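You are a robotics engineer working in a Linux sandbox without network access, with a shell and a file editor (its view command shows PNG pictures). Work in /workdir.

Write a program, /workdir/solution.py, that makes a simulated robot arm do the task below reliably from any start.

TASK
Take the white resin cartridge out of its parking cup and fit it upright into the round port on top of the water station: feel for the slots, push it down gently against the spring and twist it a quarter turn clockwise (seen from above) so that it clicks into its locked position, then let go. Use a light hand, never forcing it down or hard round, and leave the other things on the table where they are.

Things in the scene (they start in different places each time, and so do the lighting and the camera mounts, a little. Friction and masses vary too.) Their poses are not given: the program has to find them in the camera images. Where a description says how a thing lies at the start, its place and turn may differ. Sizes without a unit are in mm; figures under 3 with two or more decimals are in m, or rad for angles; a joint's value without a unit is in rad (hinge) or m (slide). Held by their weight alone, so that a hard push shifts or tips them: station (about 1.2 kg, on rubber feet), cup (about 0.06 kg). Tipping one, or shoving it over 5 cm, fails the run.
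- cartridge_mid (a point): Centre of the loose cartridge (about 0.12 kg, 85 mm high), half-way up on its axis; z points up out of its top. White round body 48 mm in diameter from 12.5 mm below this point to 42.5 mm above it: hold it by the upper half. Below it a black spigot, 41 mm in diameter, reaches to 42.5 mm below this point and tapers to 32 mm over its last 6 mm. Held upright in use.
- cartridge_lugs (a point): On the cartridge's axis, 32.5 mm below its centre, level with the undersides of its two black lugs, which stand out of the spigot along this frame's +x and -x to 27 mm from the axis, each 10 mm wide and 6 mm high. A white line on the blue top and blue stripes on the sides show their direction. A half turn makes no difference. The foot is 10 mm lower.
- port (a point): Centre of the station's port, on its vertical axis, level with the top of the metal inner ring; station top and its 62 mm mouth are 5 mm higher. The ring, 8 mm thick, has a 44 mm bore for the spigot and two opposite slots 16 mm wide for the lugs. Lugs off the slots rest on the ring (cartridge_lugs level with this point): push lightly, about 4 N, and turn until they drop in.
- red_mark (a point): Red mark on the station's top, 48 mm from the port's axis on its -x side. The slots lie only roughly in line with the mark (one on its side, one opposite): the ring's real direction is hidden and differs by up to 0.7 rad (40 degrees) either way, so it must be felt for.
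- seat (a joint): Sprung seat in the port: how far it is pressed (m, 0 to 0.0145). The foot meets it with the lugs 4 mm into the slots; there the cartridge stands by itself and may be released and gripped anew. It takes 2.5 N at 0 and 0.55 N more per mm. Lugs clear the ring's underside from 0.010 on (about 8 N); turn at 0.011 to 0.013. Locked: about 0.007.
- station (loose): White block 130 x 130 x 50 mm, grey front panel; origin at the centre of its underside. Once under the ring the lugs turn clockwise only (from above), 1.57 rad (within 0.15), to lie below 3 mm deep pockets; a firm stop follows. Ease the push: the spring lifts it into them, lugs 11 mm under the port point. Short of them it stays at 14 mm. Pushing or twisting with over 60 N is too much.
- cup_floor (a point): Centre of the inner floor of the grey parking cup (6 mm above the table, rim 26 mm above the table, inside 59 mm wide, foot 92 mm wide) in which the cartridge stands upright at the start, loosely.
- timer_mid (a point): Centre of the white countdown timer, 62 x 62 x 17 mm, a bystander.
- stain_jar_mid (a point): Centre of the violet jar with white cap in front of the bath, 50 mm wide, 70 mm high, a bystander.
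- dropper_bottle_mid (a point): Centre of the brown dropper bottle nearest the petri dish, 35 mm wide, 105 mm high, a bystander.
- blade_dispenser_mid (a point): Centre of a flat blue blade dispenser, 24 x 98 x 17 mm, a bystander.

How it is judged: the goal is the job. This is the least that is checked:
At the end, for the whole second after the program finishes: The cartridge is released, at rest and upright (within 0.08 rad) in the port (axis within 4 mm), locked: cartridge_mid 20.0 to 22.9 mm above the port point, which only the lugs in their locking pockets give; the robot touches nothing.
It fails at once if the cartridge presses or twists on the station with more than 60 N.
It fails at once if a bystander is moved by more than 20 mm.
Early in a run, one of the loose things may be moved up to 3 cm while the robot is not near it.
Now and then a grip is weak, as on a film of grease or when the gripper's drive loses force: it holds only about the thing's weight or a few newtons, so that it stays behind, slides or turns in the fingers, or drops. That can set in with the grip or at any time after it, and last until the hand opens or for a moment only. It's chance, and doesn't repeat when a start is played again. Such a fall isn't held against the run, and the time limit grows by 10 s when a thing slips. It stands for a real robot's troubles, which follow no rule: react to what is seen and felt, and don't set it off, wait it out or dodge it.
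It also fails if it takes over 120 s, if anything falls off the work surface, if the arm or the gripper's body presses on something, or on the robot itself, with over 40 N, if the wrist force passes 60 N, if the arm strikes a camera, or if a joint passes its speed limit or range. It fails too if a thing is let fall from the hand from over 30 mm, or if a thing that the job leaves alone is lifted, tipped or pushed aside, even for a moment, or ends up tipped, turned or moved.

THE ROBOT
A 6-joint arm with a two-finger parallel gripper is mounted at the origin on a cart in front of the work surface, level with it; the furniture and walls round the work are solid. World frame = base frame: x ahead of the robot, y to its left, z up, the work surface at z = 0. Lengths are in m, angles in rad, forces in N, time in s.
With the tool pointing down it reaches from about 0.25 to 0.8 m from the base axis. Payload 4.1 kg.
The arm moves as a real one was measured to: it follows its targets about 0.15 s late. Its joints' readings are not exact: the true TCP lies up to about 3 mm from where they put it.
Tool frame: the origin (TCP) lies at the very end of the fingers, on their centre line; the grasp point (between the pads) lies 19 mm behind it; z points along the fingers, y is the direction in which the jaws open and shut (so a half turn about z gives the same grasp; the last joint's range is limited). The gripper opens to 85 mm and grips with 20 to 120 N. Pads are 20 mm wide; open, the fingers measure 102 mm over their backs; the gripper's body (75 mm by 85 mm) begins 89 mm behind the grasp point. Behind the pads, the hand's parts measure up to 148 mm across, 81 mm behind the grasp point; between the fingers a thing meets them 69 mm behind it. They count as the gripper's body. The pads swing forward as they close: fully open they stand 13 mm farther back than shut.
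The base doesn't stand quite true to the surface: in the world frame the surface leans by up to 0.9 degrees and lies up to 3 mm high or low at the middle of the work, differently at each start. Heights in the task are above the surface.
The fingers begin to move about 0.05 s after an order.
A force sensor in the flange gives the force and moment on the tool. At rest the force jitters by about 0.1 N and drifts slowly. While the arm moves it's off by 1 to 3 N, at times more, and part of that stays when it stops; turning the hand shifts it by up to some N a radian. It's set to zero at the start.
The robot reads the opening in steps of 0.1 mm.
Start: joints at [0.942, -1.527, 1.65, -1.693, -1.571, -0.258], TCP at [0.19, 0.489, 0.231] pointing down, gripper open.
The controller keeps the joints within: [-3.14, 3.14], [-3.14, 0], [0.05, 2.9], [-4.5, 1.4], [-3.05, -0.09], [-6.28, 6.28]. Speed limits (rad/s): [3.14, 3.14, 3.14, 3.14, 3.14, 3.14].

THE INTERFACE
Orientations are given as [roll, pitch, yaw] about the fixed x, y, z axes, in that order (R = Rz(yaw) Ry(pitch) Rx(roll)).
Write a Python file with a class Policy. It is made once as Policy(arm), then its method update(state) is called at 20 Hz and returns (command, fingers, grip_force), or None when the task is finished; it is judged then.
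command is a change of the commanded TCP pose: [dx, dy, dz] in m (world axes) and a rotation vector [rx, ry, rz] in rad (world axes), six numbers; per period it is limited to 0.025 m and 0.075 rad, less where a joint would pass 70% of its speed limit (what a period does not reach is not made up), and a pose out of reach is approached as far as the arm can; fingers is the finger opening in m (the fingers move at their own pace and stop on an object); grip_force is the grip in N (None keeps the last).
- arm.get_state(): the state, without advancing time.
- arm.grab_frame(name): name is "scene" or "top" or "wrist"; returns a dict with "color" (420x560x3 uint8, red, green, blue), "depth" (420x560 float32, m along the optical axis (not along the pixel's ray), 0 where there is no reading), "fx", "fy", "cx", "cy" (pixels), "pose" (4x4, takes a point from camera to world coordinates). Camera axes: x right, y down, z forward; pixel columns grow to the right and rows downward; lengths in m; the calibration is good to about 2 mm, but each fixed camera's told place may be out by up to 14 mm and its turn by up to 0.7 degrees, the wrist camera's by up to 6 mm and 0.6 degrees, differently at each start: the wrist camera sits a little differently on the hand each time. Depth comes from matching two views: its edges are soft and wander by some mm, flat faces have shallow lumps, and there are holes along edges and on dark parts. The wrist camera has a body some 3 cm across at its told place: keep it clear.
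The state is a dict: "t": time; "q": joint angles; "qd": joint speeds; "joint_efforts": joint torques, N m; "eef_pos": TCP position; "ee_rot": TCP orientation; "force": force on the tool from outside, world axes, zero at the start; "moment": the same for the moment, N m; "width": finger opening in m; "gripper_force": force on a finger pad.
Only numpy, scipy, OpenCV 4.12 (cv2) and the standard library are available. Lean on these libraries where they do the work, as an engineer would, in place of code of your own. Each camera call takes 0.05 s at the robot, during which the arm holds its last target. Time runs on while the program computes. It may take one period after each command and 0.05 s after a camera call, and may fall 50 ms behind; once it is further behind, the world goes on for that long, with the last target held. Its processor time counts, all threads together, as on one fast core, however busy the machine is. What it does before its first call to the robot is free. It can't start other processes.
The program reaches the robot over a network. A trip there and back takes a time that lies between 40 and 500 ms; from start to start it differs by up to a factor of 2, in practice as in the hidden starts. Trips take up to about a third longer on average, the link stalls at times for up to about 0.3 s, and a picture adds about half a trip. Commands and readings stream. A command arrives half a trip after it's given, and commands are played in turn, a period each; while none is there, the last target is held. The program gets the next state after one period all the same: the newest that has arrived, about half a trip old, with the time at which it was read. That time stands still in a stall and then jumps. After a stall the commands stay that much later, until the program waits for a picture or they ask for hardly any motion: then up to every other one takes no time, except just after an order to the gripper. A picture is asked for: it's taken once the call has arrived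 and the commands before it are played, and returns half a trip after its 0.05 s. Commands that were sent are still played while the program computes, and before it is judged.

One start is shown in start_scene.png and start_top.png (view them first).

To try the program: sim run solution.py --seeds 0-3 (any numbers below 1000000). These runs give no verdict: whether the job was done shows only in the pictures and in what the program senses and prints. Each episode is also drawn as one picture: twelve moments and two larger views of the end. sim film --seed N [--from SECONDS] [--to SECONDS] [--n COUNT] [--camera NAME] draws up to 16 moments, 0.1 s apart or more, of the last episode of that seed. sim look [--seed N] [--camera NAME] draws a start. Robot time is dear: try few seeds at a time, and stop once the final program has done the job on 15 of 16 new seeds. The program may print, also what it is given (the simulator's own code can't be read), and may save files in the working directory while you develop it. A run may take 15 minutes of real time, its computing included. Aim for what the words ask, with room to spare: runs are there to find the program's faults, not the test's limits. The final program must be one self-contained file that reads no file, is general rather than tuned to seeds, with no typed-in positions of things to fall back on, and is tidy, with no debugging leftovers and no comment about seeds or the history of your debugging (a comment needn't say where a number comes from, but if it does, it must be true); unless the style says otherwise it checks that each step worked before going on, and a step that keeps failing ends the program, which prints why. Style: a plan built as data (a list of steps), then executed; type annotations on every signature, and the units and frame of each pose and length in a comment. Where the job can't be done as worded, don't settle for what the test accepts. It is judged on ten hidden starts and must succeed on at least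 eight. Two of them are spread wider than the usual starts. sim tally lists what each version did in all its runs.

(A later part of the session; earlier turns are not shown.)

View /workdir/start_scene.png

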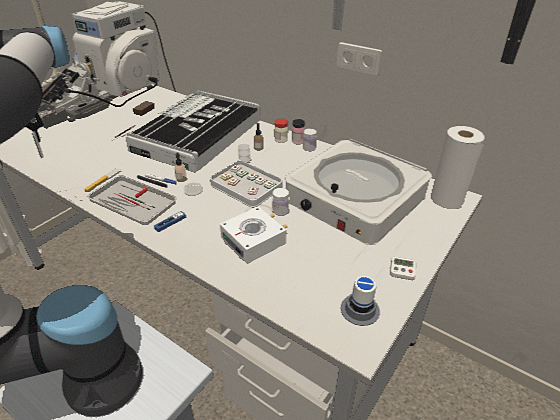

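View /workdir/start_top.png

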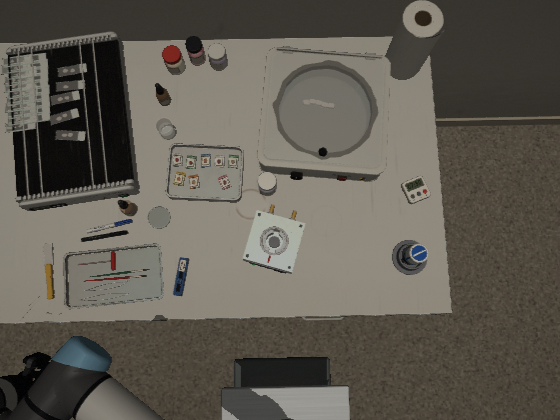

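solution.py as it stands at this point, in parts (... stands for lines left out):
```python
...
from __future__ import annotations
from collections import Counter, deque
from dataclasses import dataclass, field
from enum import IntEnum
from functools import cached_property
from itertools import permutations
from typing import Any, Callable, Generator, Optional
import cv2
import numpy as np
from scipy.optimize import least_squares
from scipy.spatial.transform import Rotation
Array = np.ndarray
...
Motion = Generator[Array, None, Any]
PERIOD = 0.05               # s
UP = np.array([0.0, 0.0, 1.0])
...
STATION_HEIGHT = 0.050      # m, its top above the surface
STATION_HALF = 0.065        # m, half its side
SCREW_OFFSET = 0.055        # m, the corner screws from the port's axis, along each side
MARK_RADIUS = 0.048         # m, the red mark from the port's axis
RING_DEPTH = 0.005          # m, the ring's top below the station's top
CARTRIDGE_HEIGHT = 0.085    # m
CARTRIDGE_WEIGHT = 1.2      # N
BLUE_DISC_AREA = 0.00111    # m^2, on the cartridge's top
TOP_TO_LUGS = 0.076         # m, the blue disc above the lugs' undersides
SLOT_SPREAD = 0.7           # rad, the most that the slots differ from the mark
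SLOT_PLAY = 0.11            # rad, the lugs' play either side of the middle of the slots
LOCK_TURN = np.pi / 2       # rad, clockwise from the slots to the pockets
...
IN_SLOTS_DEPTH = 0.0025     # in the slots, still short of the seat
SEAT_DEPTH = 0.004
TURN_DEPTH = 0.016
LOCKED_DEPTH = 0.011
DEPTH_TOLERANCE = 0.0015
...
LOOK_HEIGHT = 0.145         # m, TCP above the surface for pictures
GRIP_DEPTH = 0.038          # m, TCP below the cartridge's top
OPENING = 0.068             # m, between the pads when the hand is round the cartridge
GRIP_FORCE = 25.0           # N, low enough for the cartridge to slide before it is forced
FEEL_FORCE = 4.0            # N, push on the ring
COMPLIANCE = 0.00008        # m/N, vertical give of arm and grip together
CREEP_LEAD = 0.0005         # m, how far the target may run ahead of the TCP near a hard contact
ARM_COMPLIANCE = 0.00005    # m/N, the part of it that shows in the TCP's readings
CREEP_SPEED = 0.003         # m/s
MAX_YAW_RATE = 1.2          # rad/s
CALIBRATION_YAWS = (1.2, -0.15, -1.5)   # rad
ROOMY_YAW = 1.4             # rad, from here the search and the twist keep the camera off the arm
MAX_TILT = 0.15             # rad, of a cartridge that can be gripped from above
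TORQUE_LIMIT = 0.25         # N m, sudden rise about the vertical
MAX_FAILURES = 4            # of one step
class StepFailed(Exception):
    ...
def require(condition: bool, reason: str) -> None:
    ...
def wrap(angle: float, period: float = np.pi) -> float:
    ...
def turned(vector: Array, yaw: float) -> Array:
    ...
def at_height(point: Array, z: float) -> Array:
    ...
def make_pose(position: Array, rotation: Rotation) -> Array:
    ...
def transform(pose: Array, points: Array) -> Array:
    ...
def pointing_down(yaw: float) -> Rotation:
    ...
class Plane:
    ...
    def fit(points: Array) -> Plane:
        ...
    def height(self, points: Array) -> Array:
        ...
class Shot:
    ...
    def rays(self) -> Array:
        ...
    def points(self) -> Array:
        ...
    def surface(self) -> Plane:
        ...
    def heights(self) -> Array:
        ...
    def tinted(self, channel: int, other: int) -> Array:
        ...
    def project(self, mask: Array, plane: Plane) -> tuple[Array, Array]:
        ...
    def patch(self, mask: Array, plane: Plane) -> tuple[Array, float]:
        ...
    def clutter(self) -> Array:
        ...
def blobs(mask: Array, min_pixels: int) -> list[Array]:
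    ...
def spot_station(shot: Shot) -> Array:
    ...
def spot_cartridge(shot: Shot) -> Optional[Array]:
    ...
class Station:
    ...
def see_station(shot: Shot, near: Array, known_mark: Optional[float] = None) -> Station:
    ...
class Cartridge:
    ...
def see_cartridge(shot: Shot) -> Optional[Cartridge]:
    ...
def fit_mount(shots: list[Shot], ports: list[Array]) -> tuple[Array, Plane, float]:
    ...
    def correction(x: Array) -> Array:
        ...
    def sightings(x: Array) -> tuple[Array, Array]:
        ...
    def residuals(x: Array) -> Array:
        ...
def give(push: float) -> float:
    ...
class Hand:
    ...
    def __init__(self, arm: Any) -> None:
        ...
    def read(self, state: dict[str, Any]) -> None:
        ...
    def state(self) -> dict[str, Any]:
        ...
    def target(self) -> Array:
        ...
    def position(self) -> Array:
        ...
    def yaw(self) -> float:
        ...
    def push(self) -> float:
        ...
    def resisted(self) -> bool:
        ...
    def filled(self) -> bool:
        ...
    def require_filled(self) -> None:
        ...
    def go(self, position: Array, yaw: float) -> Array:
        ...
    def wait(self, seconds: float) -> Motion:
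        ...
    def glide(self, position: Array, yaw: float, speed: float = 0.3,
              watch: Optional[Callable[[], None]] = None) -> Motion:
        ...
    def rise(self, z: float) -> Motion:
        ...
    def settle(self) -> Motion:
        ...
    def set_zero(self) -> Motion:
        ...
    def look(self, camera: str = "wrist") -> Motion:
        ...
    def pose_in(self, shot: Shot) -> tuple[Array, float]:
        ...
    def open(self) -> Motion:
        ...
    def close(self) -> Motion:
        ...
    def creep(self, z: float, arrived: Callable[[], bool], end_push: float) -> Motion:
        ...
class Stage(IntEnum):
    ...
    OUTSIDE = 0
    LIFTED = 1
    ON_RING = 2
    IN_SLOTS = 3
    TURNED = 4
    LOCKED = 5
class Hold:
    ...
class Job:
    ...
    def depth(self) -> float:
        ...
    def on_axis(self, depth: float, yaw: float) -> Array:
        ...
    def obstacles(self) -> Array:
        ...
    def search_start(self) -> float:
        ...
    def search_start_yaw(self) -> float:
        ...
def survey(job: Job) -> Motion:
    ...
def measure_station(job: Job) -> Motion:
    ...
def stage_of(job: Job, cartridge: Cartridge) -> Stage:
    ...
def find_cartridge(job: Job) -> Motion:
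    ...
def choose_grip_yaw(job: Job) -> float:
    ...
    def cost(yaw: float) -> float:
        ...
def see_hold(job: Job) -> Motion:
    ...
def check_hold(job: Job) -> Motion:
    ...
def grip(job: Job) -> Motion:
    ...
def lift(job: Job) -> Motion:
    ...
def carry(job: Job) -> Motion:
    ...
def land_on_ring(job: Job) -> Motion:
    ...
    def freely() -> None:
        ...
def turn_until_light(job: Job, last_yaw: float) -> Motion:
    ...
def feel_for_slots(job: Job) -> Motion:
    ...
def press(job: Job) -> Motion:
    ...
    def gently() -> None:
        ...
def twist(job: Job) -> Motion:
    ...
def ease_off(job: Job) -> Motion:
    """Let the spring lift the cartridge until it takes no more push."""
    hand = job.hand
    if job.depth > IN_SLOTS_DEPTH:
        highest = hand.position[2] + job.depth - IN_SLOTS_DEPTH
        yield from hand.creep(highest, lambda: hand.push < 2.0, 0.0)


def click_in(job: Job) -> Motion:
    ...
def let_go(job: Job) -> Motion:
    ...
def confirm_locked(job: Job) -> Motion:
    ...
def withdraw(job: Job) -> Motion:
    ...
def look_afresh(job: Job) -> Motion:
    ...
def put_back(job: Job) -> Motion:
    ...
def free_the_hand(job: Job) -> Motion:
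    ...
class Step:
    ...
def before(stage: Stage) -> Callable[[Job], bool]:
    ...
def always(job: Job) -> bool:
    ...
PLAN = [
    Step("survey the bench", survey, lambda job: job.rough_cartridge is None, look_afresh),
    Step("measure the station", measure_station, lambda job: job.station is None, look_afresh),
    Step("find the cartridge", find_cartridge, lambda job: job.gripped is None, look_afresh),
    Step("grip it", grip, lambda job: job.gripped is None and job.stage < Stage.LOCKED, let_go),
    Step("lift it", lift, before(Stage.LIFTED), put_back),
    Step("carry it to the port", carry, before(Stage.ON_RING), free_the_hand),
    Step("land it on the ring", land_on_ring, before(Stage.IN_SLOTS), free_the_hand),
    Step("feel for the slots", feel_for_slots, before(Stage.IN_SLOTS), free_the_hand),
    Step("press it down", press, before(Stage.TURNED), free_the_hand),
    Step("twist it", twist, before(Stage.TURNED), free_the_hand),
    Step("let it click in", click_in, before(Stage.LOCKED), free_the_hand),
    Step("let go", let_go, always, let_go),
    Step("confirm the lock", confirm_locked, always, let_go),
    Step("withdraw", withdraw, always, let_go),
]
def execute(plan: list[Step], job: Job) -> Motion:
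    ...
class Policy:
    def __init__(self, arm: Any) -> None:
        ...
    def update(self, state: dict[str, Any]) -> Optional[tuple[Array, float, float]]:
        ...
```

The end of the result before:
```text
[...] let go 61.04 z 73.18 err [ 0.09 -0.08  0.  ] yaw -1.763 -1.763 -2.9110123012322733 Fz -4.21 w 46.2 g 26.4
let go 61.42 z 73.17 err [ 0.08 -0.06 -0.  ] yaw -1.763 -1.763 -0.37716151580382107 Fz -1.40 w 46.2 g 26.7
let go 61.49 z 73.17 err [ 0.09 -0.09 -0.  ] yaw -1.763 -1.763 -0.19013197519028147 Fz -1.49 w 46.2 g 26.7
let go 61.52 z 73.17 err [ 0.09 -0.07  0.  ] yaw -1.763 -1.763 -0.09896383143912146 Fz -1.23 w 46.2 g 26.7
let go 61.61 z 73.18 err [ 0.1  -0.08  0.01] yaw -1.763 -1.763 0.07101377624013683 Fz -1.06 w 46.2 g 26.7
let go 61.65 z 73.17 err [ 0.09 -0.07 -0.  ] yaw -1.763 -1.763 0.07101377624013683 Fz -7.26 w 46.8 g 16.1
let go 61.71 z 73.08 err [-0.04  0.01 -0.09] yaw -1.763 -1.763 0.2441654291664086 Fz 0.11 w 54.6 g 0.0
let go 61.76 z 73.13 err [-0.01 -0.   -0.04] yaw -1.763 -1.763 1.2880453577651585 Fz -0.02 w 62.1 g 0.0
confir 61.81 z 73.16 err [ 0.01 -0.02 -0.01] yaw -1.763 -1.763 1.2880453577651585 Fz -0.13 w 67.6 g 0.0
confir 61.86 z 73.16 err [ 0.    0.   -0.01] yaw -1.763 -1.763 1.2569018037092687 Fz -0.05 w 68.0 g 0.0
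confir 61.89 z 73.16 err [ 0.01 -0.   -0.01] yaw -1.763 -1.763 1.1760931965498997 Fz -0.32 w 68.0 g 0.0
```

```bash
cd /workdir; sed -i 's/lambda: hand.push < 2.0, 0.0)/lambda: hand.push < 3.0, 2.0)/; s/Let the spring lift the cartridge until it takes no more push/Let the spring lift the cartridge until it takes hardly any push/' solution.py; awk 'length>100{print FILENAME": "FNR": "length}' solution.py; sed -n '1,75p;310,$p' solution.py
```

```text
solution.py: 200: 101
solution.py: 304: 101
solution.py: 479: 101
"""Fit the resin cartridge into the bayonet port of the water station.

Units: m, rad, N, N m, s.  Frames:
  world  the robot's base frame;
  bench  the world frame tilted and lifted so that z = 0 is the work surface, as the wrist camera
         measures it (the world frame until then).  Poses are in it unless a comment says otherwise;
  hand   origin at the TCP, bench axes turned by the hand's yaw (so z points up).
The job is the list PLAN at the end of the file; Policy executes it.
"""
from __future__ import annotations

from collections import Counter, deque
from dataclasses import dataclass, field
from enum import IntEnum
from functools import cached_property
from itertools import permutations
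from typing import Any, Callable, Generator, Optional

import cv2
import numpy as np
from scipy.optimize import least_squares
from scipy.spatial.transform import Rotation

Array = np.ndarray
# Yields one command per period: change of TCP position (m) and rotation vector (rad), world axes.
Motion = Generator[Array, None, Any]

PERIOD = 0.05               # s
UP = np.array([0.0, 0.0, 1.0])

# The things.
STATION_HEIGHT = 0.050      # m, its top above the surface
STATION_HALF = 0.065        # m, half its side
SCREW_OFFSET = 0.055        # m, the corner screws from the port's axis, along each side
MARK_RADIUS = 0.048         # m, the red mark from the port's axis
RING_DEPTH = 0.005          # m, the ring's top below the station's top
CARTRIDGE_HEIGHT = 0.085    # m
CARTRIDGE_WEIGHT = 1.2      # N
BLUE_DISC_AREA = 0.00111    # m^2, on the cartridge's top
TOP_TO_LUGS = 0.076         # m, the blue disc above the lugs' undersides
SLOT_SPREAD = 0.7           # rad, the most that the slots differ from the mark
SLOT_PLAY = 0.11            # rad, the lugs' play either side of the middle of the slots
LOCK_TURN = np.pi / 2       # rad, clockwise from the slots to the pockets
# Depths of the lugs' undersides below the ring's top, m.
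IN_SLOTS_DEPTH = 0.0025     # in the slots, still short of the seat
SEAT_DEPTH = 0.004
TURN_DEPTH = 0.016
LOCKED_DEPTH = 0.011
DEPTH_TOLERANCE = 0.0015

# The hand.
LOOK_HEIGHT = 0.145         # m, TCP above the surface for pictures
GRIP_DEPTH = 0.038          # m, TCP below the cartridge's top
OPENING = 0.068             # m, between the pads when the hand is round the cartridge
GRIP_FORCE = 25.0           # N, low enough for the cartridge to slide before it is forced
FEEL_FORCE = 4.0            # N, push on the ring
COMPLIANCE = 0.00008        # m/N, vertical give of arm and grip together
CREEP_LEAD = 0.0005         # m, how far the target may run ahead of the TCP near a hard contact
ARM_COMPLIANCE = 0.00005    # m/N, the part of it that shows in the TCP's readings
CREEP_SPEED = 0.003         # m/s
MAX_YAW_RATE = 1.2          # rad/s
CALIBRATION_YAWS = (1.2, -0.15, -1.5)   # rad
ROOMY_YAW = 1.4             # rad, from here the search and the twist keep the camera off the arm
MAX_TILT = 0.15             # rad, of a cartridge that can be gripped from above
TORQUE_LIMIT = 0.25         # N m, sudden rise about the vertical
MAX_FAILURES = 4            # of one step


class StepFailed(Exception):
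    """A step's check did not hold."""


def require(condition: bool, reason: str) -> None:
    if not condition:
        raise StepFailed(reason)
    def sightings(x: Array) -> tuple[Array, Array]:
        poses = [shot.pose @ correction(x) for shot in shots]
        return (np.array([transform(pose, port) for pose, (port, _) in zip(poses, in_camera)]),
                np.array([pose[:3, :3] @ normal for pose, (_, normal) in zip(poses, in_camera)]))

    def residuals(x: Array) -> Array:
        places, normals = sightings(x)
        return np.concatenate([(places - places.mean(axis=0)).ravel() / 0.0002,     # m
                               (normals - normals.mean(axis=0)).ravel() / 0.0005,   # rad
                               x[:3] / 0.003, x[3:] / 0.006])                       # m, rad

    best = least_squares(residuals, np.zeros(6), x_scale=0.003).x
    places, normals = sightings(best)
    normal = normals.mean(axis=0)
    misfit = float(np.linalg.norm(places - places.mean(axis=0), axis=1).max())
    return correction(best), Plane(places.mean(axis=0), normal / np.linalg.norm(normal)), misfit


# -------------------------------------------------------------------------------------- hand

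def give(push: float) -> float:
    """How far (m) the measured TCP stays above its target while the cartridge is pushed (N)."""
    return (push - CARTRIDGE_WEIGHT) * ARM_COMPLIANCE


class Hand:
    """The arm's target and readings in the bench frame, and its basic motions."""

    def __init__(self, arm: Any) -> None:
        self.arm = arm
        self.readings = deque([arm.get_state()], maxlen=3)      # newest last
        self.bench = np.eye(4)                                  # world to bench, m
        self.mount = np.eye(4)                                  # wrist camera correction, m
        self.world_target = np.array(self.state["eef_pos"])     # m, world
        self.world_turn = Rotation.from_euler("xyz", self.state["ee_rot"])
        self.target_yaw = float(self.state["ee_rot"][2])        # rad, not wrapped
        self.zero = 0.0                                         # N, vertical force with no push
        self.usual_torque = 0.0                                 # N m, follows the sensor's drift
        self.opening = 0.085                                    # m, as ordered
        tool = make_pose(self.world_target, self.world_turn)
        self.tool_in_camera = np.linalg.inv(arm.grab_frame("wrist")["pose"]) @ tool     # m, as told

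    def read(self, state: dict[str, Any]) -> None:
        if state["t"] > self.state["t"]:
            self.readings.append(state)
            self.usual_torque += 0.04 * (state["moment"][2] - self.usual_torque)

    @property
    def state(self) -> dict[str, Any]:
        return self.readings[-1]

    @property
    def target(self) -> Array:
        """Commanded TCP position, m."""
        return transform(self.bench, self.world_target)

    @property
    def position(self) -> Array:
        """Measured TCP position, m."""
        return transform(self.bench, np.asarray(self.state["eef_pos"]))

    @property
    def yaw(self) -> float:
        """Measured yaw, rad, within a half turn of the commanded one."""
        return self.target_yaw + wrap(self.state["ee_rot"][2] - self.target_yaw, 2 * np.pi)

    @property
    def push(self) -> float:
        """Force (N) with which the tool presses down, smoothed."""
        return float(np.median([s["force"][2] for s in self.readings])) - self.zero

    @property
    def resisted(self) -> bool:
        """Whether the torque about the vertical has risen suddenly."""
        torque = np.median([s["moment"][2] for s in self.readings])
        return abs(torque - self.usual_torque) > TORQUE_LIMIT

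    @property
    def filled(self) -> bool:
        """Whether the fingers stand at the cartridge's width."""
        return 0.042 < self.state["width"] < 0.051

    def require_filled(self) -> None:
        require(self.filled, "the cartridge is not in the hand")

    def go(self, position: Array, yaw: float) -> Array:
        """The command that moves the target to a position (m) and yaw (rad), as far as allowed."""
        shift, swing = position - self.target, yaw - self.target_yaw
        share = 1 / max(1.0, np.linalg.norm(shift) / 0.02, abs(swing) / 0.065)  # m, rad a period
        position, yaw = self.target + share * shift, self.target_yaw + share * swing
        to_world = np.linalg.inv(self.bench)
        place = transform(to_world, position)
        turn = Rotation.from_matrix(to_world[:3, :3]) * pointing_down(yaw)
        command = np.r_[place - self.world_target, (turn * self.world_turn.inv()).as_rotvec()]
        self.world_target, self.world_turn, self.target_yaw = place, turn, yaw
        return command

    def wait(self, seconds: float) -> Motion:
        for _ in range(round(seconds / PERIOD)):
            yield np.zeros(6)

    def glide(self, position: Array, yaw: float, speed: float = 0.3,
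              watch: Optional[Callable[[], None]] = None) -> Motion:
        """Move the target smoothly to a position (m) and yaw (rad), at up to speed (m/s)."""
        start, start_yaw = self.target, self.target_yaw
        distance, angle = np.linalg.norm(position - start), abs(yaw - start_yaw)
        seconds = max(np.pi / 2 * distance / speed, np.pi / 2 * angle / MAX_YAW_RATE,
                      np.sqrt(5 * distance), np.sqrt(angle), PERIOD)
        for phase in np.linspace(0, np.pi, int(np.ceil(seconds / PERIOD)) + 1)[1:]:
            share = (1 - np.cos(phase)) / 2
            if watch:
                watch()
            yield self.go(start + share * (position - start), start_yaw + share * (yaw - start_yaw))

    def rise(self, z: float) -> Motion:
        """Move straight up to height z (m), if below it."""
        if self.target[2] < z:
            yield from self.glide(at_height(self.target, z), self.target_yaw, 0.15)

    def settle(self) -> Motion:
        """Wait until the readings show the arm at rest at its target."""
        for _ in range(round(3.0 / PERIOD)):
            yield np.zeros(6)
            if (np.linalg.norm(self.position - self.target) < 0.002
                    and abs(self.yaw - self.target_yaw) < 0.02
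                    and max(np.abs(s["qd"]).max() for s in self.readings) < 0.005):
                return
        raise StepFailed("the arm does not reach its target")

    def set_zero(self) -> Motion:
        """Take the present push as zero."""
        pushes = []
        for _ in range(4):
            yield np.zeros(6)
            pushes.append(self.push)
        self.zero += float(np.mean(pushes))

    def look(self, camera: str = "wrist") -> Motion:
        """Let the arm come to rest and return a Shot."""
        yield from self.wait(0.3)
        frame = self.arm.grab_frame(camera)
        self.read(self.arm.get_state())
        mount = self.mount if camera == "wrist" else np.eye(4)
        return Shot(frame, self.bench @ frame["pose"] @ mount)

    def pose_in(self, shot: Shot) -> tuple[Array, float]:
        """TCP position (m) and yaw (rad, wrapped) at the moment of a wrist picture."""
        tool = self.bench @ shot.frame["pose"] @ self.tool_in_camera
        return tool[:3, 3], float(np.arctan2(tool[1, 0], tool[0, 0]))

    def open(self) -> Motion:
        self.opening = OPENING
        for _ in range(round(3.0 / PERIOD)):
            yield np.zeros(6)
            if self.state["width"] > OPENING - 0.003:
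                return
        raise StepFailed("the fingers do not open")

    def close(self) -> Motion:
        self.opening = 0.0
        for _ in range(round(3.0 / PERIOD)):
            yield np.zeros(6)
            widths = [s["width"] for s in self.readings]
            if max(widths) < OPENING - 0.01 and np.ptp(widths) < 0.0003:
                return

    def creep(self, z: float, arrived: Callable[[], bool], end_push: float) -> Motion:
        """Move up or down to height z (m) until arrived() holds; return whether it did.

        On arrival the target is set to leave a push of end_push (N).  Until then it stays just ahead
        of the measured TCP, which bounds the force of a hard contact however late the readings are.
        """
        sign = np.sign(z - self.position[2])
        for _ in range(round(15.0 / PERIOD)):
            if arrived():
                rest = self.position[2] - give(end_push)
                yield self.go(at_height(self.target, rest), self.target_yaw)
                return True
            if sign * (z - self.position[2]) < 0.0002:
                return False
            ahead = self.position[2] - give(max(self.push, 0.0)) + sign * CREEP_LEAD
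            step = np.clip(ahead - self.target[2], -CREEP_SPEED * PERIOD, CREEP_SPEED * PERIOD)
            yield self.go(self.target + step * UP, self.target_yaw)
        raise StepFailed("the arm makes no headway")


# ------------------------------------------------------------------------------------- steps

class Stage(IntEnum):
    """How far the cartridge has got."""
    OUTSIDE = 0
    LIFTED = 1
    ON_RING = 2
    IN_SLOTS = 3
    TURNED = 4
    LOCKED = 5


@dataclass(frozen=True)
class Hold:
    """How the cartridge sits in the hand."""
    top: Array      # m, centre of its top, hand frame
    lugs: float     # rad, hand frame


@dataclass
class Job:
    """What the steps know and share."""
    hand: Hand
    home: Array                                 # m, world: the TCP's start, out of the top view
    rough_port: Optional[Array] = None          # m, world, from the top camera
    rough_cartridge: Optional[Array] = None     # m, world, from the top camera
    station: Optional[Station] = None
    cartridge: Optional[Cartridge] = None       # as last seen standing free
    gripped: Optional[Hold] = None              # the hold as the fingers closed; None when open
    hold: Optional[Hold] = None                 # the hold as last seen
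    stage: Stage = Stage.OUTSIDE
    ring_level: float = 0.0                     # m, cartridge's top when its lugs rest on the ring
    slots: Optional[float] = None               # rad, direction of the slots
    clutter: list[Array] = field(default_factory=list)      # m, points on things nearby

    @property
    def depth(self) -> float:
        """Depth (m) of the held cartridge's lugs below the ring's top."""
        return self.ring_level - self.hand.position[2] - self.hold.top[2]

    def on_axis(self, depth: float, yaw: float) -> Array:
        """TCP position (m) that has the held cartridge on the port's axis at a depth (m)."""
        return at_height(self.station.centre, self.ring_level - depth) - turned(self.hold.top, yaw)

    def obstacles(self) -> Array:
        """The clutter (m) without the cartridge where it stands."""
        points = np.vstack(self.clutter)
        return points[np.linalg.norm(points[:, :2] - self.cartridge.top[:2], axis=1) > 0.036]

    def search_start(self) -> float:
        """Direction (rad) of the lugs just anticlockwise of everywhere the slots can be."""
        return self.station.mark + SLOT_SPREAD + SLOT_PLAY + 0.08

    def search_start_yaw(self) -> float:
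        """Hand yaw (rad) for search_start that leaves the most room for the turns to come."""
        return ROOMY_YAW + wrap(self.search_start() - self.hold.lugs - ROOMY_YAW)


def survey(job: Job) -> Motion:
    """Find the station and the cartridge roughly with the top camera."""
    hand = job.hand
    home = transform(hand.bench, job.home)
    if np.linalg.norm(hand.target - home) > 0.01:
        yield from hand.rise(home[2])
        yield from hand.glide(home, hand.target_yaw)
    frame = (yield from hand.look("top")).frame
    shot = Shot(frame, frame["pose"])
    if job.station is None:
< truncated lines 333-358 >
...ake_pose((STATION_HEIGHT - level.apply(top.point)[2]) * UP, level)
    job.station = Station(transform(hand.bench, top.point), mark)
    job.ring_level = STATION_HEIGHT - RING_DEPTH + TOP_TO_LUGS
    job.clutter = [Shot(s.frame, hand.bench @ s.pose @ mount).clutter() for s in shots]


def stage_of(job: Job, cartridge: Cartridge) -> Stage:
    """The stage that a cartridge standing free has reached."""
    depth = job.ring_level - cartridge.top[2]
    if np.linalg.norm((cartridge.top - job.station.centre)[:2]) > 0.008 or depth < -0.004:
        return Stage.OUTSIDE
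    if depth < IN_SLOTS_DEPTH:
        return Stage.ON_RING
    if abs(depth - LOCKED_DEPTH) < DEPTH_TOLERANCE:
        return Stage.LOCKED
    return Stage.IN_SLOTS


def find_cartridge(job: Job) -> Motion:
    """Measure the free cartridge with the wrist camera, going to it first if it is not at hand."""
    hand = job.hand
    hand.opening = OPENING
    if job.cartridge is None:
        rough = transform(hand.bench, job.rough_cartridge)
        above = at_height(rough, max(LOOK_HEIGHT, rough[2] + 0.045))    # m
        yield from hand.rise(above[2])
        yield from hand.glide(above, 0.0)
        shot = yield from hand.look()
        job.clutter.append(shot.clutter())
    else:
        shot = yield from hand.look()
    job.cartridge = see_cartridge(shot)
    require(job.cartridge is not None, "the wrist camera does not see the cartridge's top")
    require(job.cartridge.tilt < MAX_TILT, "the cartridge does not stand upright")
    job.stage = stage_of(job, job.cartridge)
    if job.stage == Stage.IN_SLOTS and job.slots is None:
        job.slots = job.cartridge.lugs


def choose_grip_yaw(job: Job) -> float:
    """A yaw (rad) that keeps the fingers clear and needs little turning before and after."""
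    cartridge, points = job.cartridge, job.obstacles()
    points = points[points[:, 2] > cartridge.top[2] - GRIP_DEPTH - 0.012] - cartridge.top
    points = points[np.linalg.norm(points[:, :2], axis=1) < 0.12]

    def cost(yaw: float) -> float:
        fingers = np.abs(turned(points, -yaw)[:, :2]) - [0.0, OPENING / 2 + 0.005]
        gap = np.linalg.norm(fingers, axis=1).min(initial=0.03)       # m
        off_roomy = wrap(job.search_start() - (cartridge.lugs - yaw) - ROOMY_YAW)
        return -300 * gap + abs(off_roomy) + 0.3 * abs(yaw - 0.5)

    return min(np.linspace(-1.2, 2.0, 33), key=cost)


def see_hold(job: Job) -> Motion:
    """Look at how the cartridge sits in the hand; return the Shot."""
    hand = job.hand
    shot = yield from hand.look()
    seen = see_cartridge(shot)
    require(seen is not None and hand.filled, "the cartridge is not in the hand")
    position, yaw = hand.pose_in(shot)
    job.hold = Hold(turned(seen.top - position, -yaw), wrap(seen.lugs - yaw))
    require(np.linalg.norm(job.hold.top[:2]) < 0.015, "the cartridge is not between the pads")
    return shot


def check_hold(job: Job) -> Motion:
    """Fail if the cartridge has slid or turned in the fingers since they closed."""
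    yield from see_hold(job)
    slid = np.linalg.norm(job.hold.top - job.gripped.top)
    spun = abs(wrap(job.hold.lugs - job.gripped.lugs))
    require(slid < 0.0015 and spun < 0.06,
            f"the cartridge slipped in the fingers by {slid * 1000:.1f} mm and {spun:.2f} rad")


def grip(job: Job) -> Motion:
    """Take the cartridge by its upper half, from above."""
    hand = job.hand
    yaw = hand.target_yaw
    if hand.target[2] > job.cartridge.top[2]:
        if job.stage == Stage.OUTSIDE:
            yaw = choose_grip_yaw(job)
        yield from hand.glide(job.cartridge.top + 0.015 * UP, yaw)
        seen = see_cartridge((yield from hand.look()))
        require(seen is not None, "the cartridge is no longer under the hand")
        job.cartridge = seen
        if np.linalg.norm((seen.top - hand.target)[:2]) > 0.003:
            yield from hand.glide(seen.top + 0.015 * UP, yaw)
    yield from hand.glide(job.cartridge.top - GRIP_DEPTH * UP, yaw, 0.08)
    yield from hand.settle()
    yield from hand.set_zero()
    hand.zero -= CARTRIDGE_WEIGHT
    yield from hand.close()
    yield from see_hold(job)
    job.gripped = job.hold


def lift(job: Job) -> Motion:
    """Raise the cartridge a little and see that it comes along."""
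    hand = job.hand
    yield from hand.glide(hand.target + 0.012 * UP, hand.target_yaw, 0.05)
    yield from check_hold(job)
    job.stage = Stage.LIFTED


def carry(job: Job) -> Motion:
    """Bring the cartridge over the port, and see that the station is where it was."""
    hand = job.hand
    way = np.linspace(hand.target[:2], job.station.centre[:2], 30)
    points = job.obstacles()
    below = np.linalg.norm(points[:, None, :2] - way, axis=2).min(axis=1) < 0.045
    foot = max(STATION_HEIGHT + 0.03, points[below, 2].max(initial=0.0) + 0.02)     # m
    z = foot + CARTRIDGE_HEIGHT - job.hold.top[2]
    yield from hand.glide(at_height(hand.target, z), hand.target_yaw, 0.15, hand.require_filled)
    for aside in (0.0, 0.0, -0.6, -1.2):        # rad; other yaws uncover other screws
        yaw = job.search_start_yaw() + aside
        yield from hand.glide(at_height(job.on_axis(0.0, yaw), z), yaw, 0.25, hand.require_filled)
        shot = yield from see_hold(job)
        try:
            seen = see_station(shot, job.station.centre, job.station.mark)
        except StepFailed:
            continue
        if np.linalg.norm((seen.centre - job.station.centre)[:2]) < 0.001:
            return
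        job.station = seen
    raise StepFailed("the station's place cannot be confirmed")


def land_on_ring(job: Job) -> Motion:
    """Lower the spigot into the bore until the lugs, turned away from the slots, meet the ring."""
    hand = job.hand
    yaw = job.search_start_yaw()
    hanging = hand.push

    def freely() -> None:
        hand.require_filled()
        require(hand.push < hanging + 6.0, "the spigot does not enter the bore")

    if job.stage == Stage.ON_RING:
        yield from hand.glide(job.on_axis(-0.003, hand.target_yaw), hand.target_yaw)
        yield from hand.glide(job.on_axis(-0.003, yaw), yaw)
    else:
        yield from hand.glide(job.on_axis(-0.016, yaw), yaw, 0.05, freely)
        yield from see_hold(job)
        yield from hand.glide(job.on_axis(-0.004, yaw), yaw, 0.012, freely)
    yield from hand.settle()
    yield from hand.set_zero()
    touched = yield from hand.creep(job.on_axis(0.003, yaw)[2], lambda: hand.push > 2.0, FEEL_FORCE)
    job.stage = Stage.ON_RING
    yield from check_hold(job)
    require(touched, "the ring is not felt")
    job.ring_level -= job.depth


def turn_until_light(job: Job, last_yaw: float) -> Motion:
    """Turn clockwise with a light push; return the yaw (rad) at which the push fell away."""
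    hand = job.hand
    z = hand.target[2]
    floor = z - 0.0008
    bearing_yaw = hand.yaw
    while hand.yaw > last_yaw:
        hand.require_filled()
        require(not hand.resisted, "the cartridge will not turn on the ring")
        if hand.push < 0.3 * FEEL_FORCE:
            return bearing_yaw
        if hand.push > 0.6 * FEEL_FORCE:
            bearing_yaw = hand.yaw
        z = max(floor, z + (hand.push - FEEL_FORCE) * COMPLIANCE * PERIOD / 1.5)
        yaw = np.clip(hand.yaw - SLOT_PLAY, hand.target_yaw - 0.25 * PERIOD, hand.target_yaw)
        yield hand.go(at_height(job.on_axis(0.0, yaw), z), yaw)
    raise StepFailed("no slots were felt")


def feel_for_slots(job: Job) -> Motion:
    """Sweep the lugs over the ring until they drop into the slots."""
    hand = job.hand
    last_yaw = hand.target_yaw - 2 * (SLOT_SPREAD + SLOT_PLAY) - 0.4
    for _ in range(6):
        edge = yield from turn_until_light(job, last_yaw)
        yaw = edge - SLOT_PLAY - 0.015     # rad; the push fades a little before the edge
        yield from hand.glide(at_height(job.on_axis(0.0, yaw), hand.target[2]), yaw)
        inside = job.on_axis(0.0015, yaw)[2]
        blocked = yield from hand.creep(inside, lambda: hand.push > FEEL_FORCE, FEEL_FORCE)
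        yield from check_hold(job)
        if not blocked:
            job.slots = hand.yaw + job.hold.lugs
            job.stage = Stage.IN_SLOTS
            return
    raise StepFailed("the lugs do not go into the slots")


def press(job: Job) -> Motion:
    """Push the cartridge down against the spring until the lugs are under the ring."""
    hand = job.hand

    def gently() -> None:
        require(hand.push < 16.0, "the cartridge jams on its way down")

    spring = 2.5 + 550.0 * (TURN_DEPTH - SEAT_DEPTH)        # N
    goal = job.on_axis(TURN_DEPTH + give(spring), hand.target_yaw)
    yield from hand.glide(goal, hand.target_yaw, 0.012, gently)
    yield from check_hold(job)
    require(abs(job.depth - TURN_DEPTH) < 0.001, f"the lugs are {job.depth * 1000:.1f} mm deep")


def twist(job: Job) -> Motion:
    """Turn the pressed cartridge clockwise until it is a quarter turn from the slots."""
    hand = job.hand
    done = wrap(job.slots - hand.yaw - job.hold.lugs - LOCK_TURN / 2) + LOCK_TURN / 2
    goal = hand.yaw - (LOCK_TURN - done)
    z, pressed = hand.target[2], hand.push
    for _ in range(round(20.0 / PERIOD)):
        if abs(hand.yaw - goal) < 0.01:
            break
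        require(hand.push > pressed - 4.0, "the push on the spring is lost")
        if hand.resisted:
            require(abs(hand.yaw - goal) < 0.2, "the cartridge will not turn")
            goal = hand.yaw + 0.08      # off the end stop
        wanted = np.clip(goal, hand.yaw - 0.25, hand.yaw + 0.25)
        yaw = np.clip(wanted, hand.target_yaw - 0.5 * PERIOD, hand.target_yaw + 0.5 * PERIOD)
        yield hand.go(at_height(job.on_axis(0.0, yaw), z), yaw)
    yield from check_hold(job)
    require(abs(wrap(job.slots - LOCK_TURN - hand.yaw - job.hold.lugs)) < 0.2, "the turn is short")
    job.stage = Stage.TURNED


def ease_off(job: Job) -> Motion:
    """Let the spring lift the cartridge until it takes hardly any push."""
    hand = job.hand
    if job.depth > IN_SLOTS_DEPTH:
        highest = hand.position[2] + job.depth - IN_SLOTS_DEPTH
        yield from hand.creep(highest, lambda: hand.push < 3.0, 2.0)


def click_in(job: Job) -> Motion:
    """Ease the push and feel that the lugs rise into their pockets."""
    yield from ease_off(job)
    yield from check_hold(job)
    if job.depth > LOCKED_DEPTH + DEPTH_TOLERANCE:
        job.slots -= 0.1        # rad, so that the next twist goes a little further
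    require(abs(job.depth - LOCKED_DEPTH) < DEPTH_TOLERANCE, "the lugs miss their pockets")


def let_go(job: Job) -> Motion:
    job.gripped = job.hold = None
    yield from job.hand.open()


def confirm_locked(job: Job) -> Motion:
    """See that the free cartridge stands at the height that only the pockets give."""
    yield from find_cartridge(job)
    require(job.stage == Stage.LOCKED, "the cartridge is not locked")


def withdraw(job: Job) -> Motion:
    yield from job.hand.rise(job.cartridge.top[2] + 0.05)
    yield from job.hand.settle()


# ---------------------------------------------------------------------------------- recovery

def look_afresh(job: Job) -> Motion:
    """Forget where the cartridge was, so that the bench is surveyed again."""
    job.cartridge = job.rough_cartridge = None
    job.stage = Stage.OUTSIDE
    yield from let_go(job)


def put_back(job: Job) -> Motion:
    """Stand the cartridge where it was picked up, and let go."""
    hand = job.hand
    if hand.filled:
        z = min(hand.target[2], job.cartridge.top[2] - job.hold.top[2] + 0.0005)
        yield from hand.glide(at_height(hand.target, z), hand.target_yaw, 0.03)
        yield from hand.settle()
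    yield from let_go(job)


def free_the_hand(job: Job) -> Motion:
    """Leave the cartridge standing in the port, to be gripped anew; keep it if it is in the air."""
    hand = job.hand
    if not hand.filled:
        yield from look_afresh(job)
    elif job.stage >= Stage.ON_RING:
        if hand.resisted:
            yield from hand.glide(hand.target, hand.yaw + 0.03)     # rad, back off
        yield from ease_off(job)
        yield from let_go(job)


# -------------------------------------------------------------------------------------- plan

@dataclass(frozen=True)
class Step:
    """After a failure, recover is run and the plan is gone through again, skipping what is done."""
    name: str
    run: Callable[[Job], Motion]
    needed: Callable[[Job], bool]
    recover: Callable[[Job], Motion]


def before(stage: Stage) -> Callable[[Job], bool]:
    return lambda job: job.stage < stage


def always(job: Job) -> bool:
    return True


PLAN = [
    Step("survey the bench", survey, lambda job: job.rough_cartridge is None, look_afresh),
    Step("measure the station", measure_station, lambda job: job.station is None, look_afresh),
    Step("find the cartridge", find_cartridge, lambda job: job.gripped is None, look_afresh),
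    Step("grip it", grip, lambda job: job.gripped is None and job.stage < Stage.LOCKED, let_go),
    Step("lift it", lift, before(Stage.LIFTED), put_back),
    Step("carry it to the port", carry, before(Stage.ON_RING), free_the_hand),
    Step("land it on the ring", land_on_ring, before(Stage.IN_SLOTS), free_the_hand),
    Step("feel for the slots", feel_for_slots, before(Stage.IN_SLOTS), free_the_hand),
    Step("press it down", press, before(Stage.TURNED), free_the_hand),
    Step("twist it", twist, before(Stage.TURNED), free_the_hand),
    Step("let it click in", click_in, before(Stage.LOCKED), free_the_hand),
    Step("let go", let_go, always, let_go),
    Step("confirm the lock", confirm_locked, always, let_go),
    Step("withdraw", withdraw, always, let_go),
]


def execute(plan: list[Step], job: Job) -> Motion:
    """Run the plan; give up, saying why, when a step keeps failing or its recovery does."""
    failures = Counter()
    while True:
        try:
            for step in plan:
                if step.needed(job):
                    yield from step.run(job)
            print("The cartridge is locked in the port.")
            return
        except StepFailed as failure:
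            failures[step.name] += 1
            print(f"{job.hand.state['t']:.1f} s: could not {step.name}: {failure}")
        if failures[step.name] >= MAX_FAILURES:
            print(f"Giving up: '{step.name}' failed {MAX_FAILURES} times.")
            return
        try:
            yield from step.recover(job)
        except StepFailed as failure:
            print(f"Giving up: no recovery from '{step.name}': {failure}")
            return


class Policy:
    def __init__(self, arm: Any) -> None:
        self.hand = Hand(arm)
        self.job = Job(self.hand, home=self.hand.world_target)
        self.commands = execute(PLAN, self.job)

    def update(self, state: dict[str, Any]) -> Optional[tuple[Array, float, float]]:
        self.hand.read(state)
        command = next(self.commands, None)
        return None if command is None else (command, self.hand.opening, GRIP_FORCE)
```

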